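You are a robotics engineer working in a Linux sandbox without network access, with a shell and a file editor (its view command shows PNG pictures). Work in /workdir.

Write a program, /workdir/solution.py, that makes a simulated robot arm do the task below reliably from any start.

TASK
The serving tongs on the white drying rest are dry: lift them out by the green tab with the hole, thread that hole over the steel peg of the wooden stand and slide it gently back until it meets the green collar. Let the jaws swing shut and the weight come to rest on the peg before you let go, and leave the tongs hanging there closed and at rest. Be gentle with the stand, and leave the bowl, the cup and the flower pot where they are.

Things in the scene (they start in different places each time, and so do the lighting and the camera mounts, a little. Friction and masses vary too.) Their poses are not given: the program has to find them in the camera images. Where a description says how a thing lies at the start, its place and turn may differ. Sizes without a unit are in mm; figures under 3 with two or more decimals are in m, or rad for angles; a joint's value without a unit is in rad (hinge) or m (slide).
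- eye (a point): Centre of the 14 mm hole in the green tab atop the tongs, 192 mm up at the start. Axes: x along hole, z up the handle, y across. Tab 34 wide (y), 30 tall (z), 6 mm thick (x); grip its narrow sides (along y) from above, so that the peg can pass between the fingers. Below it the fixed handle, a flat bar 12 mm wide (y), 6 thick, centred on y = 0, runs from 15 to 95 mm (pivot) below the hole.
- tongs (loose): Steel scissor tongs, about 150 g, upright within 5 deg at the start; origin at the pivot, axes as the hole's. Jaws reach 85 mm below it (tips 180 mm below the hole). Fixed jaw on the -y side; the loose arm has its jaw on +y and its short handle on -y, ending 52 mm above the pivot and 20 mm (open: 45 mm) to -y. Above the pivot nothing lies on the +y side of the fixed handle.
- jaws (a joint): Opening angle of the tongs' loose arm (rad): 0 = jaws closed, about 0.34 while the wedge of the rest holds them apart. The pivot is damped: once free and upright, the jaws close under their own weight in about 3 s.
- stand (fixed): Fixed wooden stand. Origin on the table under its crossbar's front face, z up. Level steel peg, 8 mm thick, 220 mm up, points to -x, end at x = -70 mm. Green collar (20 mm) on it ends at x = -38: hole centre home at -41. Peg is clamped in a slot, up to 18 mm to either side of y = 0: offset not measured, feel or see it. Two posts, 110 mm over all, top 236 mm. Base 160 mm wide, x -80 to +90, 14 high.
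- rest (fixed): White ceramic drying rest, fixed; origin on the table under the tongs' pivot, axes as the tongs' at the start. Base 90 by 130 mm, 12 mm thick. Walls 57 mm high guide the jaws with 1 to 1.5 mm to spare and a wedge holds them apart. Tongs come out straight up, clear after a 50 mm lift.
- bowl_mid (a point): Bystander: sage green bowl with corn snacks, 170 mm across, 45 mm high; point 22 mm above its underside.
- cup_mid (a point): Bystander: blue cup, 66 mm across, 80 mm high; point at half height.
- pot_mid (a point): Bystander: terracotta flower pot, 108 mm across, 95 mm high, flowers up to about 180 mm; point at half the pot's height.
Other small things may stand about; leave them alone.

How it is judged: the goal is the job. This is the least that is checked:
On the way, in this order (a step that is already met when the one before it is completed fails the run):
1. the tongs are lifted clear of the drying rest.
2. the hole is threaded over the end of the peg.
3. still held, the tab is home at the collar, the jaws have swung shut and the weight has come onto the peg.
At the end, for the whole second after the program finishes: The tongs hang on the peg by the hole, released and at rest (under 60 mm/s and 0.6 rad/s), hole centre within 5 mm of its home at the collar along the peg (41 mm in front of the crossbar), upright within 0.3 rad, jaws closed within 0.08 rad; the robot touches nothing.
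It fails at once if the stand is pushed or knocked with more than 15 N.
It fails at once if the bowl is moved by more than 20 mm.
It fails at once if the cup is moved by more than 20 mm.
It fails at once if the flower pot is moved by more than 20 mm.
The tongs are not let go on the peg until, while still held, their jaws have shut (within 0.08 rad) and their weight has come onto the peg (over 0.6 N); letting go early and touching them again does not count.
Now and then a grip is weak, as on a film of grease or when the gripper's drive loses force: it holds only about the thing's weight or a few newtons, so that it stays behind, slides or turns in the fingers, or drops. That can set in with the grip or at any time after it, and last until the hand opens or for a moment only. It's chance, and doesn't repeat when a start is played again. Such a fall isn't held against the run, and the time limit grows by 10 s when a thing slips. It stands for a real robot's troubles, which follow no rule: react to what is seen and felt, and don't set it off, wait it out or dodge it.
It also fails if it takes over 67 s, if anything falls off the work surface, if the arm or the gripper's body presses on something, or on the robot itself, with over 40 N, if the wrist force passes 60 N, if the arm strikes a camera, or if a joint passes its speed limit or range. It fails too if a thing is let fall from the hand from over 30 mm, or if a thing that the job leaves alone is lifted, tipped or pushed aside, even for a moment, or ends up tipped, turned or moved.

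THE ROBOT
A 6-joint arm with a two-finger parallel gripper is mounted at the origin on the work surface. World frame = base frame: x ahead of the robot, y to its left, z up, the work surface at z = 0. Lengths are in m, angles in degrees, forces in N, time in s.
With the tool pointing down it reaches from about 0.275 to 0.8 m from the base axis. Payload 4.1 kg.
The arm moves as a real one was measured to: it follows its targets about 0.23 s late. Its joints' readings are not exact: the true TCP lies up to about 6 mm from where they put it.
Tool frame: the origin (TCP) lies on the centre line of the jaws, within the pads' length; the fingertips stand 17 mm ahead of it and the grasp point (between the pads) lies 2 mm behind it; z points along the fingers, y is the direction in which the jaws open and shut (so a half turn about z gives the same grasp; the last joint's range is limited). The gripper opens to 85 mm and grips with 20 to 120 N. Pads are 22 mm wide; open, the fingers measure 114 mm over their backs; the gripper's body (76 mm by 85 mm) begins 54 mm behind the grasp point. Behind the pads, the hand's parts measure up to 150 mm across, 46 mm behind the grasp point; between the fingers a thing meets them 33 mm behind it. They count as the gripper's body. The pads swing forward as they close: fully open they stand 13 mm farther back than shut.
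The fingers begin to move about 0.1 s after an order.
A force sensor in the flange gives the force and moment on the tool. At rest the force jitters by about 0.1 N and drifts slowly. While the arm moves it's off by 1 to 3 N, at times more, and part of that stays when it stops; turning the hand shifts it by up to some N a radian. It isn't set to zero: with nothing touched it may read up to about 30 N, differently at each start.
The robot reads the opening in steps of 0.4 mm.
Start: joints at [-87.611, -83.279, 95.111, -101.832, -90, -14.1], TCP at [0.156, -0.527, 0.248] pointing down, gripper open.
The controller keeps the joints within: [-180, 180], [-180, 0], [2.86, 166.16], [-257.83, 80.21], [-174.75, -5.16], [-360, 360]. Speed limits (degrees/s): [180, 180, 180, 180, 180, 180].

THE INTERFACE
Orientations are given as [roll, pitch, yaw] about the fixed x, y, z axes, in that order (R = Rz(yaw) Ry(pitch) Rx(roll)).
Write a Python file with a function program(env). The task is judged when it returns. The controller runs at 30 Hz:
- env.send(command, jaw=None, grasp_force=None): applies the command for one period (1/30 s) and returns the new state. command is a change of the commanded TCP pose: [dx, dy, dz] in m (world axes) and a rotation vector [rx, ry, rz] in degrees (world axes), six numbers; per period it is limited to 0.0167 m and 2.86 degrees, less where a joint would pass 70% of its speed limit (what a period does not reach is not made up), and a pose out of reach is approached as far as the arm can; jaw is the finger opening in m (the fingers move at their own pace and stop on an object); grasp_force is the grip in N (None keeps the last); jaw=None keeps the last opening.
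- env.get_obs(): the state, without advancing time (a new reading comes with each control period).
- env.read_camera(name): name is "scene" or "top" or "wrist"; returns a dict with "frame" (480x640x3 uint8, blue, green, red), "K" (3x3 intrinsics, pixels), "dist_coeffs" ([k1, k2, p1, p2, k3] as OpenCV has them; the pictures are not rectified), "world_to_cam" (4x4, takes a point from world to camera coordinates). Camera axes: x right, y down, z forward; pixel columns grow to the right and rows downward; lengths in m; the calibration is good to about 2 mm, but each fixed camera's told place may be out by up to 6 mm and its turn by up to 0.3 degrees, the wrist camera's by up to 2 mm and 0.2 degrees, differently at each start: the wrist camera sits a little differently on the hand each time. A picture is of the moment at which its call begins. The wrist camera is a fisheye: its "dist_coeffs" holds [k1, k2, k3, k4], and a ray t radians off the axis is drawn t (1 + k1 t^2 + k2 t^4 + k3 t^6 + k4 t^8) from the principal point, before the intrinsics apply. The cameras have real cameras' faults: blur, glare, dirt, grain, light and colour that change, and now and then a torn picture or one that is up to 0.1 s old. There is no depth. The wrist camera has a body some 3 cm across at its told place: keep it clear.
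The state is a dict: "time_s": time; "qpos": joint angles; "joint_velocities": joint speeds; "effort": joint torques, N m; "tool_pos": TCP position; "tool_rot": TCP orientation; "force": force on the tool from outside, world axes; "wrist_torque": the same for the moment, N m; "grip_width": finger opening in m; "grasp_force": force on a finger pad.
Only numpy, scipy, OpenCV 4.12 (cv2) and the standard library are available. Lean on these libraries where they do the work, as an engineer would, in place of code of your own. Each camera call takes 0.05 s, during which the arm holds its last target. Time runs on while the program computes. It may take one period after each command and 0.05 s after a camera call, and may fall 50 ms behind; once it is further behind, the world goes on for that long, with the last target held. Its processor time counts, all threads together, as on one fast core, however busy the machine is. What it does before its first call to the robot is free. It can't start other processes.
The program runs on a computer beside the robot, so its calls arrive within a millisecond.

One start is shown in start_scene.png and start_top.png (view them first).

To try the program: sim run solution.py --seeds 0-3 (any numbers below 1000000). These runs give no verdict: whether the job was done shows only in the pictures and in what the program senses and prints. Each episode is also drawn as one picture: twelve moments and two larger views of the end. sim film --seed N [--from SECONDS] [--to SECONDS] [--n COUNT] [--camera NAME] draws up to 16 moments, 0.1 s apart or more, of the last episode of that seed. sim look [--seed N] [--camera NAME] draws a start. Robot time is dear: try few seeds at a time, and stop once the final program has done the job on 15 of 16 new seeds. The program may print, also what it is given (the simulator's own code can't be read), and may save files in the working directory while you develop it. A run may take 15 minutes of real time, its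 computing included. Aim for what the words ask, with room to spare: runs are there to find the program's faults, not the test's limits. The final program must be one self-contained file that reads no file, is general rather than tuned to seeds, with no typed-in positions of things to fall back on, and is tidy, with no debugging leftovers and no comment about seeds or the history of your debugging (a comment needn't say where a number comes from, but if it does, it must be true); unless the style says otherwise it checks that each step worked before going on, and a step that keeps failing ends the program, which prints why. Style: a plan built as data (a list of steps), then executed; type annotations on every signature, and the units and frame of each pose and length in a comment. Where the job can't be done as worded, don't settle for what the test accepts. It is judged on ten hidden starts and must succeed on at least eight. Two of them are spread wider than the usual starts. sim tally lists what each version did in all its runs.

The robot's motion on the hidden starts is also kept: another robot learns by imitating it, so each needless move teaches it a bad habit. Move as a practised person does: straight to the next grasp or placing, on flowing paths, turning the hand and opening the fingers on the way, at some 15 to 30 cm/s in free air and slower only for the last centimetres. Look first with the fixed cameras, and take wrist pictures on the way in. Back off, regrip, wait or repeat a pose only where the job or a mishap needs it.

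View /workdir/start_scene.png

View /workdir/start_top.png

```bash
cd /workdir; ls -la; sim --help; sim run --help; sim look --help; sim film --help; nproc; python3 -V
```

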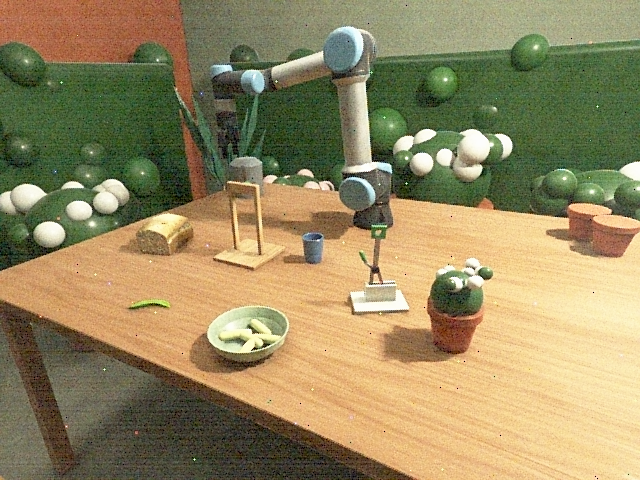

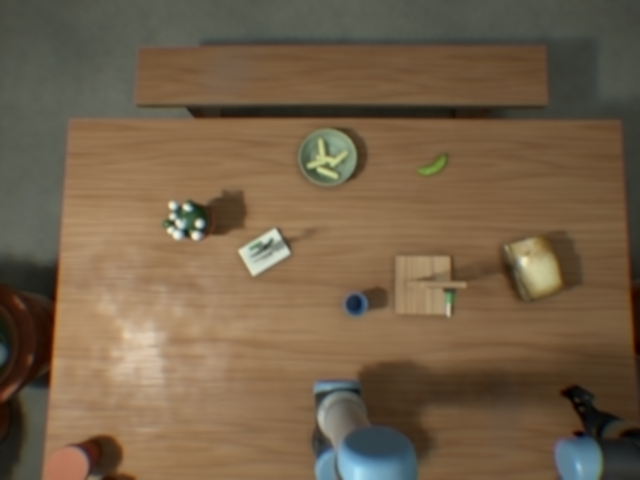

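```text
total 932
drwxr-xr-x  3 agent agent   4096 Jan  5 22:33 .
drwxr-xr-x 23 root  root    4096 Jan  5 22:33 ..
drwxr-xr-x  2 agent agent   4096 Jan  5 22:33 pics
-rw-r--r--  1 agent agent 650602 Jan  1  1970 start_scene.png
-rw-r--r--  1 agent agent 290025 Jan  1  1970 start_top.png
usage: sim [-h] {run,look,film,tally} ...

positional arguments:
  {run,look,film,tally}

options:
  -h, --help            show this help message and exit
usage: sim run [-h] [--seeds SEEDS] [--film] program

positional arguments:
  program

options:
  -h, --help     show this help message and exit
  --seeds SEEDS
  --film
usage: sim look [-h] [--seed SEED] [--camera CAMERA]

options:
  -h, --help       show this help message and exit
  --seed SEED
  --camera CAMERA
usage: sim film [-h] [--seed SEED] [--from START] [--to STOP] [--n N]
                [--camera CAMERA]

options:
  -h, --help       show this help message and exit
  --seed SEED
  --from START
  --to STOP
  --n N
  --camera CAMERA
4
Python 3.13.15
```

```bash
cd /workdir; mkdir -p d; cat > cap.py <<'E'
import numpy as np, cv2, pickle, time, os
def program(env):
    o=env.get_obs(); print(o)
    D={'obs':o}
    for n in ['scene','top','wrist']:
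        D[n]=[env.read_camera(n) for i in range(3)]
        c=D[n][0]; print(n,c['K'].round(1).tolist(),c['dist_coeffs'],np.linalg.inv(c['world_to_cam']).round(4).tolist())
    k=len([f for f in os.listdir('d') if f.startswith('s')])
    fn='d/s%d.pkl'%int(abs(o['force'][0])*1e6)
    print(fn)
    pickle.dump(D,open(fn,'wb'))
E
sim run cap.py --seeds 0-11; ls d pics
```

```text
seed 0: ran (1.75 s)
  peaks (forces smoothed over 0.04 s; joint_speed as a share of its limit): {'wrist_N': 0.02, 'joint_speed': 0.0}
  printed:
    {'time_s': 0.0, 'qpos': array([ -87.611664  ,  -83.28010307,   95.11282746, -101.83155975,
            -90.00021046,  -14.10301235]), 'joint_velocities': array([ 0.0274699 , -0.02983334, -0.0803093 , -0.02835795, -0.08884378,
           -0.00473377]), 'effort': array([ 1.14544390e-02, -2.81408461e+01, -2.26288204e+01, -2.51377040e+00,
            2.42783689e-03,  5.57830984e-03]), 'tool_pos': array([ 0.1561105 , -0.52734921,  0.24829665]), 'tool_rot': array([-1.79999920e+02,  1.18081814e-03, -7.35086516e+01]), 'force': array([ 3.24796222,  5.93092352, -9.91441555]), 'wrist_torque': array([ 0.19825895, -0.01488487,  0.05694142]), 'grasp_force': 0.0, 'grip_width': 0.08532000000000001}
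    scene [[404.4, 0.0, 310.3], [0.0, 404.4, 243.7], [0.0, 0.0, 1.0]] [0.0579 0.     0.     0.     0.    ] [[-0.5096, 0.3554, -0.7836, 1.3401], [0.8604, 0.2195, -0.46, 0.5145], [0.0085, -0.9086, -0.4176, 0.544], [0.0, 0.0, 0.0, 1.0]]
    top [[426.2, 0.0, 319.5], [0.0, 426.2, 239.5], [0.0, 0.0, 1.0]] [-0.05  0.06  0.    0.    0.  ] [[-0.0073, -0.9943, 0.1065, 0.4441], [-1.0, 0.0071, -0.0028, 0.0399], [0.002, -0.1065, -0.9943, 1.2663], [0.0, 0.0, 0.0, 1.0]]
    wrist [[237.0, 0.0, 319.5], [0.0, 237.6, 239.5], [0.0, 0.0, 1.0]] [0.3497 0.0012 0.     0.    ] [[-0.959, -0.2678, -0.0923, 0.1988], [-0.2833, 0.9073, 0.3106, -0.6017], [0.0006, 0.3241, -0.946, 0.3742], [0.0, 0.0, 0.0, 1.0]]
    d/s3247962.pkl
seed 1: ran (1.75 s)
  peaks (forces smoothed over 0.04 s; joint_speed as a share of its limit): {'wrist_N': 0.02, 'joint_speed': 0.0}
  printed:
    {'time_s': 0.0, 'qpos': array([ -87.61097645,  -83.27872797,   95.11145236, -101.83224729,
            -90.00021046,  -14.10026216]), 'joint_velocities': array([-0.02554569,  0.00753896, -0.06900199,  0.00035857,  0.05868205,
            0.06215973]), 'effort': array([ 1.44468732e-02, -2.81589413e+01, -2.26219906e+01, -2.51172109e+00,
            1.76766158e-02,  1.29089553e-02]), 'tool_pos': array([ 0.15611738, -0.52736053,  0.24829666]), 'tool_rot': array([ 1.79999912e+02,  5.13987848e-04, -7.35107143e+01]), 'force': array([ 0.7971089 , -5.87633169, -2.56256155]), 'wrist_torque': array([0.01995835, 0.00115826, 0.01705537]), 'grasp_force': 0.0, 'grip_width': 0.08532000000000001}
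    scene [[404.4, 0.0, 310.3], [0.0, 404.4, 243.7], [0.0, 0.0, 1.0]] [0.0579 0.     0.     0.     0.    ] [[-0.4833, 0.3434, -0.8053, 1.3429], [0.8754, 0.198, -0.441, 0.4931], [0.008, -0.9181, -0.3963, 0.5057], [0.0, 0.0, 0.0, 1.0]]
    top [[426.2, 0.0, 319.5], [0.0, 426.2, 239.5], [0.0, 0.0, 1.0]] [-0.05  0.06  0.    0.    0.  ] [[-0.0201, -0.9931, 0.1158, 0.4266], [-0.9998, 0.0203, 0.0007, 0.0504], [-0.0031, -0.1158, -0.9933, 1.2873], [0.0, 0.0, 0.0, 1.0]]
    wrist [[237.0, 0.0, 319.5], [0.0, 237.6, 239.5], [0.0, 0.0, 1.0]] [0.3497 0.0012 0.     0.    ] [[-0.959, -0.2678, -0.0923, 0.1988], [-0.2833, 0.9073, 0.3106, -0.6017], [0.0006, 0.3241, -0.946, 0.3742], [0.0, 0.0, 0.0, 1.0]]
    d/s797108.pkl
seed 2: ran (1.75 s)
  peaks (forces smoothed over 0.04 s; joint_speed as a share of its limit): {'wrist_N': 0.02, 'joint_speed': 0.0}
  printed:
    {'time_s': 0.0, 'qpos': array([ -87.60960135,  -83.27872797,   95.11213991, -101.83155975,
            -90.00089801,  -14.09888706]), 'joint_velocities': array([-0.03510607, -0.04032675,  0.04521732,  0.03121017,  0.02153438,
           -0.06110586]), 'effort': array([ 1.15040118e-02, -2.81711052e+01, -2.26293597e+01, -2.51404549e+00,
            3.67996620e-03, -9.88155523e-03]), 'tool_pos': array([ 0.15612666, -0.5273498 ,  0.24828965]), 'tool_rot': array([ 1.79999580e+02,  2.01514639e-03, -7.35107143e+01]), 'force': array([-0.24562809, -2.05655263, -8.56741929]), 'wrist_torque': array([ 0.04111402, -0.12995352,  0.03123517]), 'grasp_force': 0.0, 'grip_width': 0.08532000000000001}
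    scene [[404.4, 0.0, 310.3], [0.0, 404.4, 243.7], [0.0, 0.0, 1.0]] [0.0579 0.     0.     0.     0.    ] [[-0.5121, 0.3599, -0.7799, 1.3594], [0.8586, 0.1906, -0.4758, 0.5207], [-0.0226, -0.9133, -0.4066, 0.5298], [0.0, 0.0, 0.0, 1.0]]
    top [[426.2, 0.0, 319.5], [0.0, 426.2, 239.5], [0.0, 0.0, 1.0]] [-0.05  0.06  0.    0.    0.  ] [[0.0145, -0.9937, 0.1113, 0.438], [-0.9995, -0.0174, -0.0246, 0.0674], [0.0264, -0.1109, -0.9935, 1.2926], [0.0, 0.0, 0.0, 1.0]]
    wrist [[237.0, 0.0, 319.5], [0.0, 237.6, 239.5], [0.0, 0.0, 1.0]] [0.3497 0.0012 0.     0.    ] [[-0.959, -0.2678, -0.0923, 0.1988], [-0.2833, 0.9073, 0.3106, -0.6017], [0.0006, 0.3241, -0.946, 0.3742], [0.0, 0.0, 0.0, 1.0]]
    d/s245628.pkl
seed 3: ran (1.75 s)
  peaks (forces smoothed over 0.04 s; joint_speed as a share of its limit): {'wrist_N': 0.02, 'joint_speed': 0.0}
  printed:
    {'time_s': 0.0, 'qpos': array([ -87.6102889 ,  -83.27872797,   95.11076481, -101.83155975,
            -89.99814781,  -14.10026216]), 'joint_velocities': array([-0.04773162,  0.03232938,  0.00485493,  0.0464711 , -0.04006438,
           -0.04310225]), 'effort': array([-4.55666628e-05, -2.81915416e+01, -2.26324685e+01, -2.49856400e+00,
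            1.01917213e-02, -1.92033413e-03]), 'tool_pos': array([ 0.15613297, -0.52735924,  0.24830126]), 'tool_rot': array([-1.79998087e+02,  1.14866632e-05, -7.35100268e+01]), 'force': array([2.86698694, 0.14103234, 0.56572426]), 'wrist_torque': array([-0.00943806, -0.0361949 ,  0.02840846]), 'grasp_force': 0.0, 'grip_width': 0.08532000000000001}
    scene [[404.4, 0.0, 310.3], [0.0, 404.4, 243.7], [0.0, 0.0, 1.0]] [0.0579 0.     0.     0.     0.    ] [[-0.5039, 0.3581, -0.786, 1.3586], [0.8637, 0.2009, -0.4622, 0.5052], [-0.0076, -0.9118, -0.4106, 0.5311], [0.0, 0.0, 0.0, 1.0]]
    top [[426.2, 0.0, 319.5], [0.0, 426.2, 239.5], [0.0, 0.0, 1.0]] [-0.05  0.06  0.    0.    0.  ] [[0.0234, -0.9964, 0.081, 0.4511], [-0.9997, -0.0226, 0.0101, 0.0506], [-0.0082, -0.0813, -0.9967, 1.2936], [0.0, 0.0, 0.0, 1.0]]
    wrist [[237.0, 0.0, 319.5], [0.0, 237.6, 239.5], [0.0, 0.0, 1.0]] [0.3497 0.0012 0.     0.    ] [[-0.959, -0.2678, -0.0923, 0.1988], [-0.2833, 0.9073, 0.3106, -0.6017], [0.0006, 0.3241, -0.946, 0.3742], [0.0, 0.0, 0.0, 1.0]]
    d/s2866986.pkl
seed 4: ran (1.75 s)
  peaks (forces smoothed over 0.04 s; joint_speed as a share of its limit): {'wrist_N': 0.02, 'joint_speed': 0.0}
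  printed:
    {'time_s': 0.0, 'qpos': array([ -87.6102889 ,  -83.27872797,   95.11145236, -101.8308722 ,
            -89.99952291,  -14.10026216]), 'joint_velocities': array([-0.01924596,  0.01217866, -0.02534136, -0.03067148, -0.06030386,
            0.01350271]), 'effort': array([ 9.09745918e-03, -2.81818120e+01, -2.26325303e+01, -2.50857320e+00,
           -8.66094625e-03, -7.49273394e-03]), 'tool_pos': array([ 0.15612652, -0.52735238,  0.24829426]), 'tool_rot': array([-1.79999086e+02,  1.68015568e-03, -7.35100267e+01]), 'force': array([-7.30829964, -0.75003293, -2.13087833]), 'wrist_torque': array([-0.03743295,  0.20057343,  0.07141484]), 'grasp_force': 0.0, 'grip_width': 0.08532000000000001}
    scene [[404.4, 0.0, 310.3], [0.0, 404.4, 243.7], [0.0, 0.0, 1.0]] [0.0579 0.     0.     0.     0.    ] [[-0.4923, 0.3439, -0.7996, 1.3562], [0.8704, 0.1862, -0.4558, 0.5303], [-0.0079, -0.9204, -0.391, 0.5307], [0.0, 0.0, 0.0, 1.0]]
    top [[426.2, 0.0, 319.5], [0.0, 426.2, 239.5], [0.0, 0.0, 1.0]] [-0.05  0.06  0.    0.    0.  ] [[0.012, -0.9929, 0.1186, 0.4277], [-0.9998, -0.0102, 0.0158, 0.0373], [-0.0145, -0.1188, -0.9928, 1.2907], [0.0, 0.0, 0.0, 1.0]]
    wrist [[237.0, 0.0, 319.5], [0.0, 237.6, 239.5], [0.0, 0.0, 1.0]] [0.3497 0.0012 0.     0.    ] [[-0.959, -0.2678, -0.0923, 0.1988], [-0.2833, 0.9073, 0.3106, -0.6017], [0.0006, 0.3241, -0.946, 0.3742], [0.0, 0.0, 0.0, 1.0]]
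    d/s7308299.pkl
seed 5: ran (1.75 s)
  peaks (forces smoothed over 0.04 s; joint_speed as a share of its limit): {'wrist_N': 0.02, 'joint_speed': 0.0}
  printed:
    {'time_s': 0.0, 'qpos': array([ -87.6102889 ,  -83.28010307,   95.11145236, -101.83362239,
            -89.99952291,  -14.10163725]), 'joint_velocities': array([ 0.00996508,  0.07493487, -0.04091129, -0.06487678, -0.00129107,
           -0.00593917]), 'effort': array([ 1.04624116e-02, -2.82071032e+01, -2.26463519e+01, -2.50221297e+00,
           -1.23646151e-02,  6.48301634e-03]), 'tool_pos': array([ 0.15612695, -0.52736263,  0.24831186]), 'tool_rot': array([ 1.79999909e+02, -2.32084681e-03, -7.35086516e+01]), 'force': array([ 1.22754132, -6.92877961, -1.40166665]), 'wrist_torque': array([-0.478037  , -0.04251185, -0.21795063]), 'grasp_force': 0.0, 'grip_width': 0.08532000000000001}
    scene [[404.4, 0.0, 310.3], [0.0, 404.4, 243.7], [0.0, 0.0, 1.0]] [0.0579 0.     0.     0.     0.    ] [[-0.5195, 0.3308, -0.7878, 1.3464], [0.8542, 0.2241, -0.4692, 0.5023], [0.0213, -0.9167, -0.399, 0.5299], [0.0, 0.0, 0.0, 1.0]]
    top [[426.2, 0.0, 319.5], [0.0, 426.2, 239.5], [0.0, 0.0, 1.0]] [-0.05  0.06  0.    0.    0.  ] [[-0.0162, -0.9947, 0.1017, 0.4366], [-0.9997, 0.0143, -0.0188, 0.0623], [0.0172, -0.102, -0.9946, 1.2784], [0.0, 0.0, 0.0, 1.0]]
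    wrist [[237.0, 0.0, 319.5], [0.0, 237.6, 239.5], [0.0, 0.0, 1.0]] [0.3497 0.0012 0.     0.    ] [[-0.959, -0.2678, -0.0923, 0.1988], [-0.2833, 0.9073, 0.3106, -0.6017], [0.0006, 0.3241, -0.946, 0.3742], [0.0, 0.0, 0.0, 1.0]]
    d/s1227541.pkl
seed 6: ran (1.75 s)
  peaks (forces smoothed over 0.04 s; joint_speed as a share of its limit): {'wrist_N': 0.02, 'joint_speed': 0.0}
  printed:
    {'time_s': 0.0, 'qpos': array([ -87.611664  ,  -83.28010307,   95.11145236, -101.83224729,
            -90.00158556,  -14.09957461]), 'joint_velocities': array([-0.0523118 ,  0.06012265,  0.00211286, -0.03672479, -0.04948012,
            0.01922221]), 'effort': array([ 4.80646818e-03, -2.81832684e+01, -2.26302727e+01, -2.49564149e+00,
            1.68864323e-02,  6.22907672e-03]), 'tool_pos': array([ 0.15610481, -0.52736062,  0.24830946]), 'tool_rot': array([ 1.79998243e+02, -4.84700663e-04, -7.35120894e+01]), 'force': array([-2.96724798,  7.99149165,  0.86383176]), 'wrist_torque': array([ 0.24826948,  0.10920483, -0.21878641]), 'grasp_force': 0.0, 'grip_width': 0.08532000000000001}
    scene [[404.4, 0.0, 310.3], [0.0, 404.4, 243.7], [0.0, 0.0, 1.0]] [0.0579 0.     0.     0.     0.    ] [[-0.4969, 0.3576, -0.7907, 1.3418], [0.8678, 0.2065, -0.452, 0.5087], [0.0016, -0.9108, -0.4129, 0.5366], [0.0, 0.0, 0.0, 1.0]]
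    top [[426.2, 0.0, 319.5], [0.0, 426.2, 239.5], [0.0, 0.0, 1.0]] [-0.05  0.06  0.    0.    0.  ] [[0.0127, -0.9958, 0.0903, 0.4637], [-0.9999, -0.0129, -0.0016, 0.0363], [0.0028, -0.0903, -0.9959, 1.2808], [0.0, 0.0, 0.0, 1.0]]
    wrist [[237.0, 0.0, 319.5], [0.0, 237.6, 239.5], [0.0, 0.0, 1.0]] [0.3497 0.0012 0.     0.    ] [[-0.959, -0.2678, -0.0923, 0.1988], [-0.2833, 0.9073, 0.3106, -0.6017], [0.0006, 0.3241, -0.946, 0.3742], [0.0, 0.0, 0.0, 1.0]]
    d/s2967247.pkl
seed 7: ran (1.75 s)
  peaks (forces smoothed over 0.04 s; joint_speed as a share of its limit): {'wrist_N': 0.02, 'joint_speed': 0.0}
  printed:
    {'time_s': 0.0, 'qpos': array([ -87.611664  ,  -83.27872797,   95.11076481, -101.83362239,
            -89.99952291,  -14.10163725]), 'joint_velocities': array([-0.04143835, -0.00307954,  0.00051566,  0.01045359,  0.03865058,
           -0.04904904]), 'effort': array([ 8.73914445e-03, -2.81677102e+01, -2.26414575e+01, -2.48248141e+00,
           -6.89362897e-03, -1.91320012e-02]), 'tool_pos': array([ 0.15611455, -0.52737246,  0.24830486]), 'tool_rot': array([-1.79999924e+02, -1.65401671e-03, -7.35100267e+01]), 'force': array([ 1.69903285, -5.59399905,  0.58236046]), 'wrist_torque': array([-0.12494201, -0.04836153, -0.05805969]), 'grasp_force': 0.0, 'grip_width': 0.08532000000000001}
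    scene [[404.4, 0.0, 310.3], [0.0, 404.4, 243.7], [0.0, 0.0, 1.0]] [0.0579 0.     0.     0.     0.    ] [[-0.5023, 0.3483, -0.7915, 1.3344], [0.8644, 0.1775, -0.4705, 0.4973], [-0.0234, -0.9204, -0.3902, 0.505], [0.0, 0.0, 0.0, 1.0]]
    top [[426.2, 0.0, 319.5], [0.0, 426.2, 239.5], [0.0, 0.0, 1.0]] [-0.05  0.06  0.    0.    0.  ] [[0.0297, -0.9925, 0.1189, 0.4234], [-0.9995, -0.028, 0.0168, 0.041], [-0.0133, -0.1193, -0.9928, 1.2713], [0.0, 0.0, 0.0, 1.0]]
    wrist [[237.0, 0.0, 319.5], [0.0, 237.6, 239.5], [0.0, 0.0, 1.0]] [0.3497 0.0012 0.     0.    ] [[-0.959, -0.2678, -0.0923, 0.1988], [-0.2833, 0.9073, 0.3106, -0.6017], [0.0006, 0.3241, -0.946, 0.3742], [0.0, 0.0, 0.0, 1.0]]
    d/s1699032.pkl
seed 8: ran (1.75 s)
  peaks (forces smoothed over 0.04 s; joint_speed as a share of its limit): {'wrist_N': 0.02, 'joint_speed': 0.0}
  printed:
    {'time_s': 0.0, 'qpos': array([ -87.61097645,  -83.27941552,   95.10938971, -101.8308722 ,
            -89.99883536,  -14.09888706]), 'joint_velocities': array([-0.03736496,  0.01886202,  0.00010308,  0.00459199, -0.02337864,
            0.0139693 ]), 'effort': array([ 6.66504870e-03, -2.81943657e+01, -2.26529416e+01, -2.48290056e+00,
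           -1.03700493e-02, -4.79176762e-03]), 'tool_pos': array([ 0.15612373, -0.52736522,  0.24831807]), 'tool_rot': array([-1.79999089e+02, -1.15465931e-03, -7.35120894e+01]), 'force': array([-0.19662289,  0.09202638,  5.13439536]), 'wrist_torque': array([ 0.07727056, -0.02701231,  0.00536207]), 'grasp_force': 0.0, 'grip_width': 0.08532000000000001}
    scene [[404.4, 0.0, 310.3], [0.0, 404.4, 243.7], [0.0, 0.0, 1.0]] [0.0579 0.     0.     0.     0.    ] [[-0.4937, 0.3205, -0.8084, 1.3734], [0.8694, 0.1636, -0.4662, 0.5137], [-0.0172, -0.933, -0.3595, 0.5047], [0.0, 0.0, 0.0, 1.0]]
    top [[426.2, 0.0, 319.5], [0.0, 426.2, 239.5], [0.0, 0.0, 1.0]] [-0.05  0.06  0.    0.    0.  ] [[0.023, -0.9957, 0.0896, 0.4586], [-0.9994, -0.0253, -0.0248, 0.0589], [0.027, -0.0889, -0.9957, 1.2832], [0.0, 0.0, 0.0, 1.0]]
    wrist [[237.0, 0.0, 319.5], [0.0, 237.6, 239.5], [0.0, 0.0, 1.0]] [0.3497 0.0012 0.     0.    ] [[-0.959, -0.2678, -0.0923, 0.1988], [-0.2833, 0.9073, 0.3106, -0.6017], [0.0006, 0.3241, -0.946, 0.3742], [0.0, 0.0, 0.0, 1.0]]
    d/s196622.pkl
seed 9: ran (1.75 s)
  peaks (forces smoothed over 0.04 s; joint_speed as a share of its limit): {'wrist_N': 0.02, 'joint_speed': 0.0}
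  printed:
    {'time_s': 0.0, 'qpos': array([ -87.60960135,  -83.28010307,   95.11282746, -101.8294971 ,
            -90.00158556,  -14.09957461]), 'joint_velocities': array([-0.06562917, -0.03023804, -0.02611649, -0.00126886, -0.01181319,
           -0.04138295]), 'effort': array([ 4.01812268e-06, -2.81742747e+01, -2.26288459e+01, -2.52096319e+00,
           -9.87892712e-03,  1.81510285e-02]), 'tool_pos': array([ 0.15612295, -0.52733463,  0.24829305]), 'tool_rot': array([ 1.79999248e+02,  3.51631606e-03, -7.35100267e+01]), 'force': array([-3.0653221 , -2.03417841, -4.21018477]), 'wrist_torque': array([-0.05670602,  0.00939029,  0.03220429]), 'grasp_force': 0.0, 'grip_width': 0.08532000000000001}
    scene [[404.4, 0.0, 310.3], [0.0, 404.4, 243.7], [0.0, 0.0, 1.0]] [0.0579 0.     0.     0.     0.    ] [[-0.5135, 0.3267, -0.7934, 1.3477], [0.8581, 0.2005, -0.4728, 0.5215], [0.0046, -0.9236, -0.3833, 0.5168], [0.0, 0.0, 0.0, 1.0]]
    top [[426.2, 0.0, 319.5], [0.0, 426.2, 239.5], [0.0, 0.0, 1.0]] [-0.05  0.06  0.    0.    0.  ] [[-0.0271, -0.9929, 0.1156, 0.437], [-0.9996, 0.0267, -0.0048, 0.0497], [0.0017, -0.1157, -0.9933, 1.292], [0.0, 0.0, 0.0, 1.0]]
    wrist [[237.0, 0.0, 319.5], [0.0, 237.6, 239.5], [0.0, 0.0, 1.0]] [0.3497 0.0012 0.     0.    ] [[-0.959, -0.2678, -0.0923, 0.1988], [-0.2833, 0.9073, 0.3106, -0.6017], [0.0006, 0.3241, -0.946, 0.3742], [0.0, 0.0, 0.0, 1.0]]
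    d/s3065322.pkl
seed 10: ran (1.75 s)
  peaks (forces smoothed over 0.04 s; joint_speed as a share of its limit): {'wrist_N': 0.02, 'joint_speed': 0.0}
  printed:
    {'time_s': 0.0, 'qpos': array([ -87.61097645,  -83.27804042,   95.11145236, -101.8308722 ,
            -89.99952291,  -14.10163725]), 'joint_velocities': array([ 0.01400743,  0.01672176,  0.04404772, -0.02228488, -0.0057713 ,
           -0.00104571]), 'effort': array([ 4.10448751e-04, -2.81874871e+01, -2.26428157e+01, -2.49621196e+00,
            2.14143442e-02,  6.15498472e-04]), 'tool_pos': array([ 0.15612024, -0.52735528,  0.24828786]), 'tool_rot': array([-1.79998918e+02,  2.34696383e-03, -7.35093392e+01]), 'force': array([ 2.14456772, 10.40896401,  6.06527372]), 'wrist_torque': array([-0.12524355,  0.24538917, -0.36772066]), 'grasp_force': 0.0, 'grip_width': 0.08532000000000001}
    scene [[404.4, 0.0, 310.3], [0.0, 404.4, 243.7], [0.0, 0.0, 1.0]] [0.0579 0.     0.     0.     0.    ] [[-0.5155, 0.3593, -0.7779, 1.3433], [0.8569, 0.217, -0.4676, 0.5194], [0.0008, -0.9077, -0.4197, 0.5282], [0.0, 0.0, 0.0, 1.0]]
    top [[426.2, 0.0, 319.5], [0.0, 426.2, 239.5], [0.0, 0.0, 1.0]] [-0.05  0.06  0.    0.    0.  ] [[0.0243, -0.9975, 0.067, 0.4634], [-0.9997, -0.0248, -0.0062, 0.0407], [0.0078, -0.0668, -0.9977, 1.2976], [0.0, 0.0, 0.0, 1.0]]
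    wrist [[237.0, 0.0, 319.5], [0.0, 237.6, 239.5], [0.0, 0.0, 1.0]] [0.3497 0.0012 0.     0.    ] [[-0.959, -0.2678, -0.0923, 0.1988], [-0.2833, 0.9073, 0.3106, -0.6017], [0.0006, 0.3241, -0.946, 0.3742], [0.0, 0.0, 0.0, 1.0]]
    d/s2144567.pkl
seed 11: ran (1.75 s)
  peaks (forces smoothed over 0.04 s; joint_speed as a share of its limit): {'wrist_N': 0.02, 'joint_speed': 0.0}
  printed:
    {'time_s': 0.0, 'qpos': array([ -87.60960135,  -83.27941552,   95.11007726, -101.83430994,
            -89.99952291,  -14.09888706]), 'joint_velocities': array([ 0.02075225, -0.02632282, -0.07198445, -0.06115105, -0.03630896,
           -0.0221104 ]), 'effort': array([-8.97175116e-04, -2.81882087e+01, -2.26511900e+01, -2.48431483e+00,
            9.18087240e-03, -2.91181850e-02]), 'tool_pos': array([ 0.15613379, -0.52737293,  0.24831827]), 'tool_rot': array([ 1.79999574e+02, -3.65452744e-03, -7.35107143e+01]), 'force': array([-4.70179462,  3.08524281, -3.70428485]), 'wrist_torque': array([ 0.02687216, -0.00405545, -0.03217195]), 'grasp_force': 0.0, 'grip_width': 0.08532000000000001}
    scene [[404.4, 0.0, 310.3], [0.0, 404.4, 243.7], [0.0, 0.0, 1.0]] [0.0579 0.     0.     0.     0.    ] [[-0.5195, 0.3428, -0.7827, 1.3348], [0.8545, 0.2111, -0.4747, 0.5309], [0.0025, -0.9154, -0.4026, 0.5291], [0.0, 0.0, 0.0, 1.0]]
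    top [[426.2, 0.0, 319.5], [0.0, 426.2, 239.5], [0.0, 0.0, 1.0]] [-0.05  0.06  0.    0.    0.  ] [[-0.006, -0.9941, 0.1081, 0.4336], [-0.9999, 0.0075, 0.0134, 0.0423], [-0.0142, -0.108, -0.994, 1.2979], [0.0, 0.0, 0.0, 1.0]]
    wrist [[237.0, 0.0, 319.5], [0.0, 237.6, 239.5], [0.0, 0.0, 1.0]] [0.3497 0.0012 0.     0.    ] [[-0.959, -0.2678, -0.0923, 0.1988], [-0.2833, 0.9073, 0.3106, -0.6017], [0.0006, 0.3241, -0.946, 0.3742], [0.0, 0.0, 0.0, 1.0]]
    d/s4701794.pkl
12 run
d:
s1227541.pkl
s1699032.pkl
s196622.pkl
s2144567.pkl
s245628.pkl
s2866986.pkl
s2967247.pkl
s3065322.pkl
s3247962.pkl
s4701794.pkl
s7308299.pkl
s797108.pkl

pics:
```

```bash
cd /workdir; i=0; for k in 3247962 797108 245628 2866986 7308299 1227541 2967247 1699032 196622 3065322 2144567 4701794; do mv d/s$k.pkl d/a$i.pkl; i=$((i+1)); done
cat > m.py <<'E'
import pickle,cv2,numpy as np
D=[pickle.load(open(f'd/a{i}.pkl','rb')) for i in range(12)]
def mos(ims,c): 
    return np.vstack([np.hstack(ims[i:i+c]) for i in range(0,len(ims),c)])
cv2.imwrite('top.png',mos([d['top'][0]['frame'][100:400,90:570] for d in D],3))
cv2.imwrite('scene.png',mos([d['scene'][0]['frame'][130:430,90:570] for d in D],3))
cv2.imwrite('wr.png',mos([d['wrist'][0]['frame'] for d in D[:4]],2))
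E
python3 m.py
```

View /workdir/top.png

View /workdir/scene.png

View /workdir/wr.png

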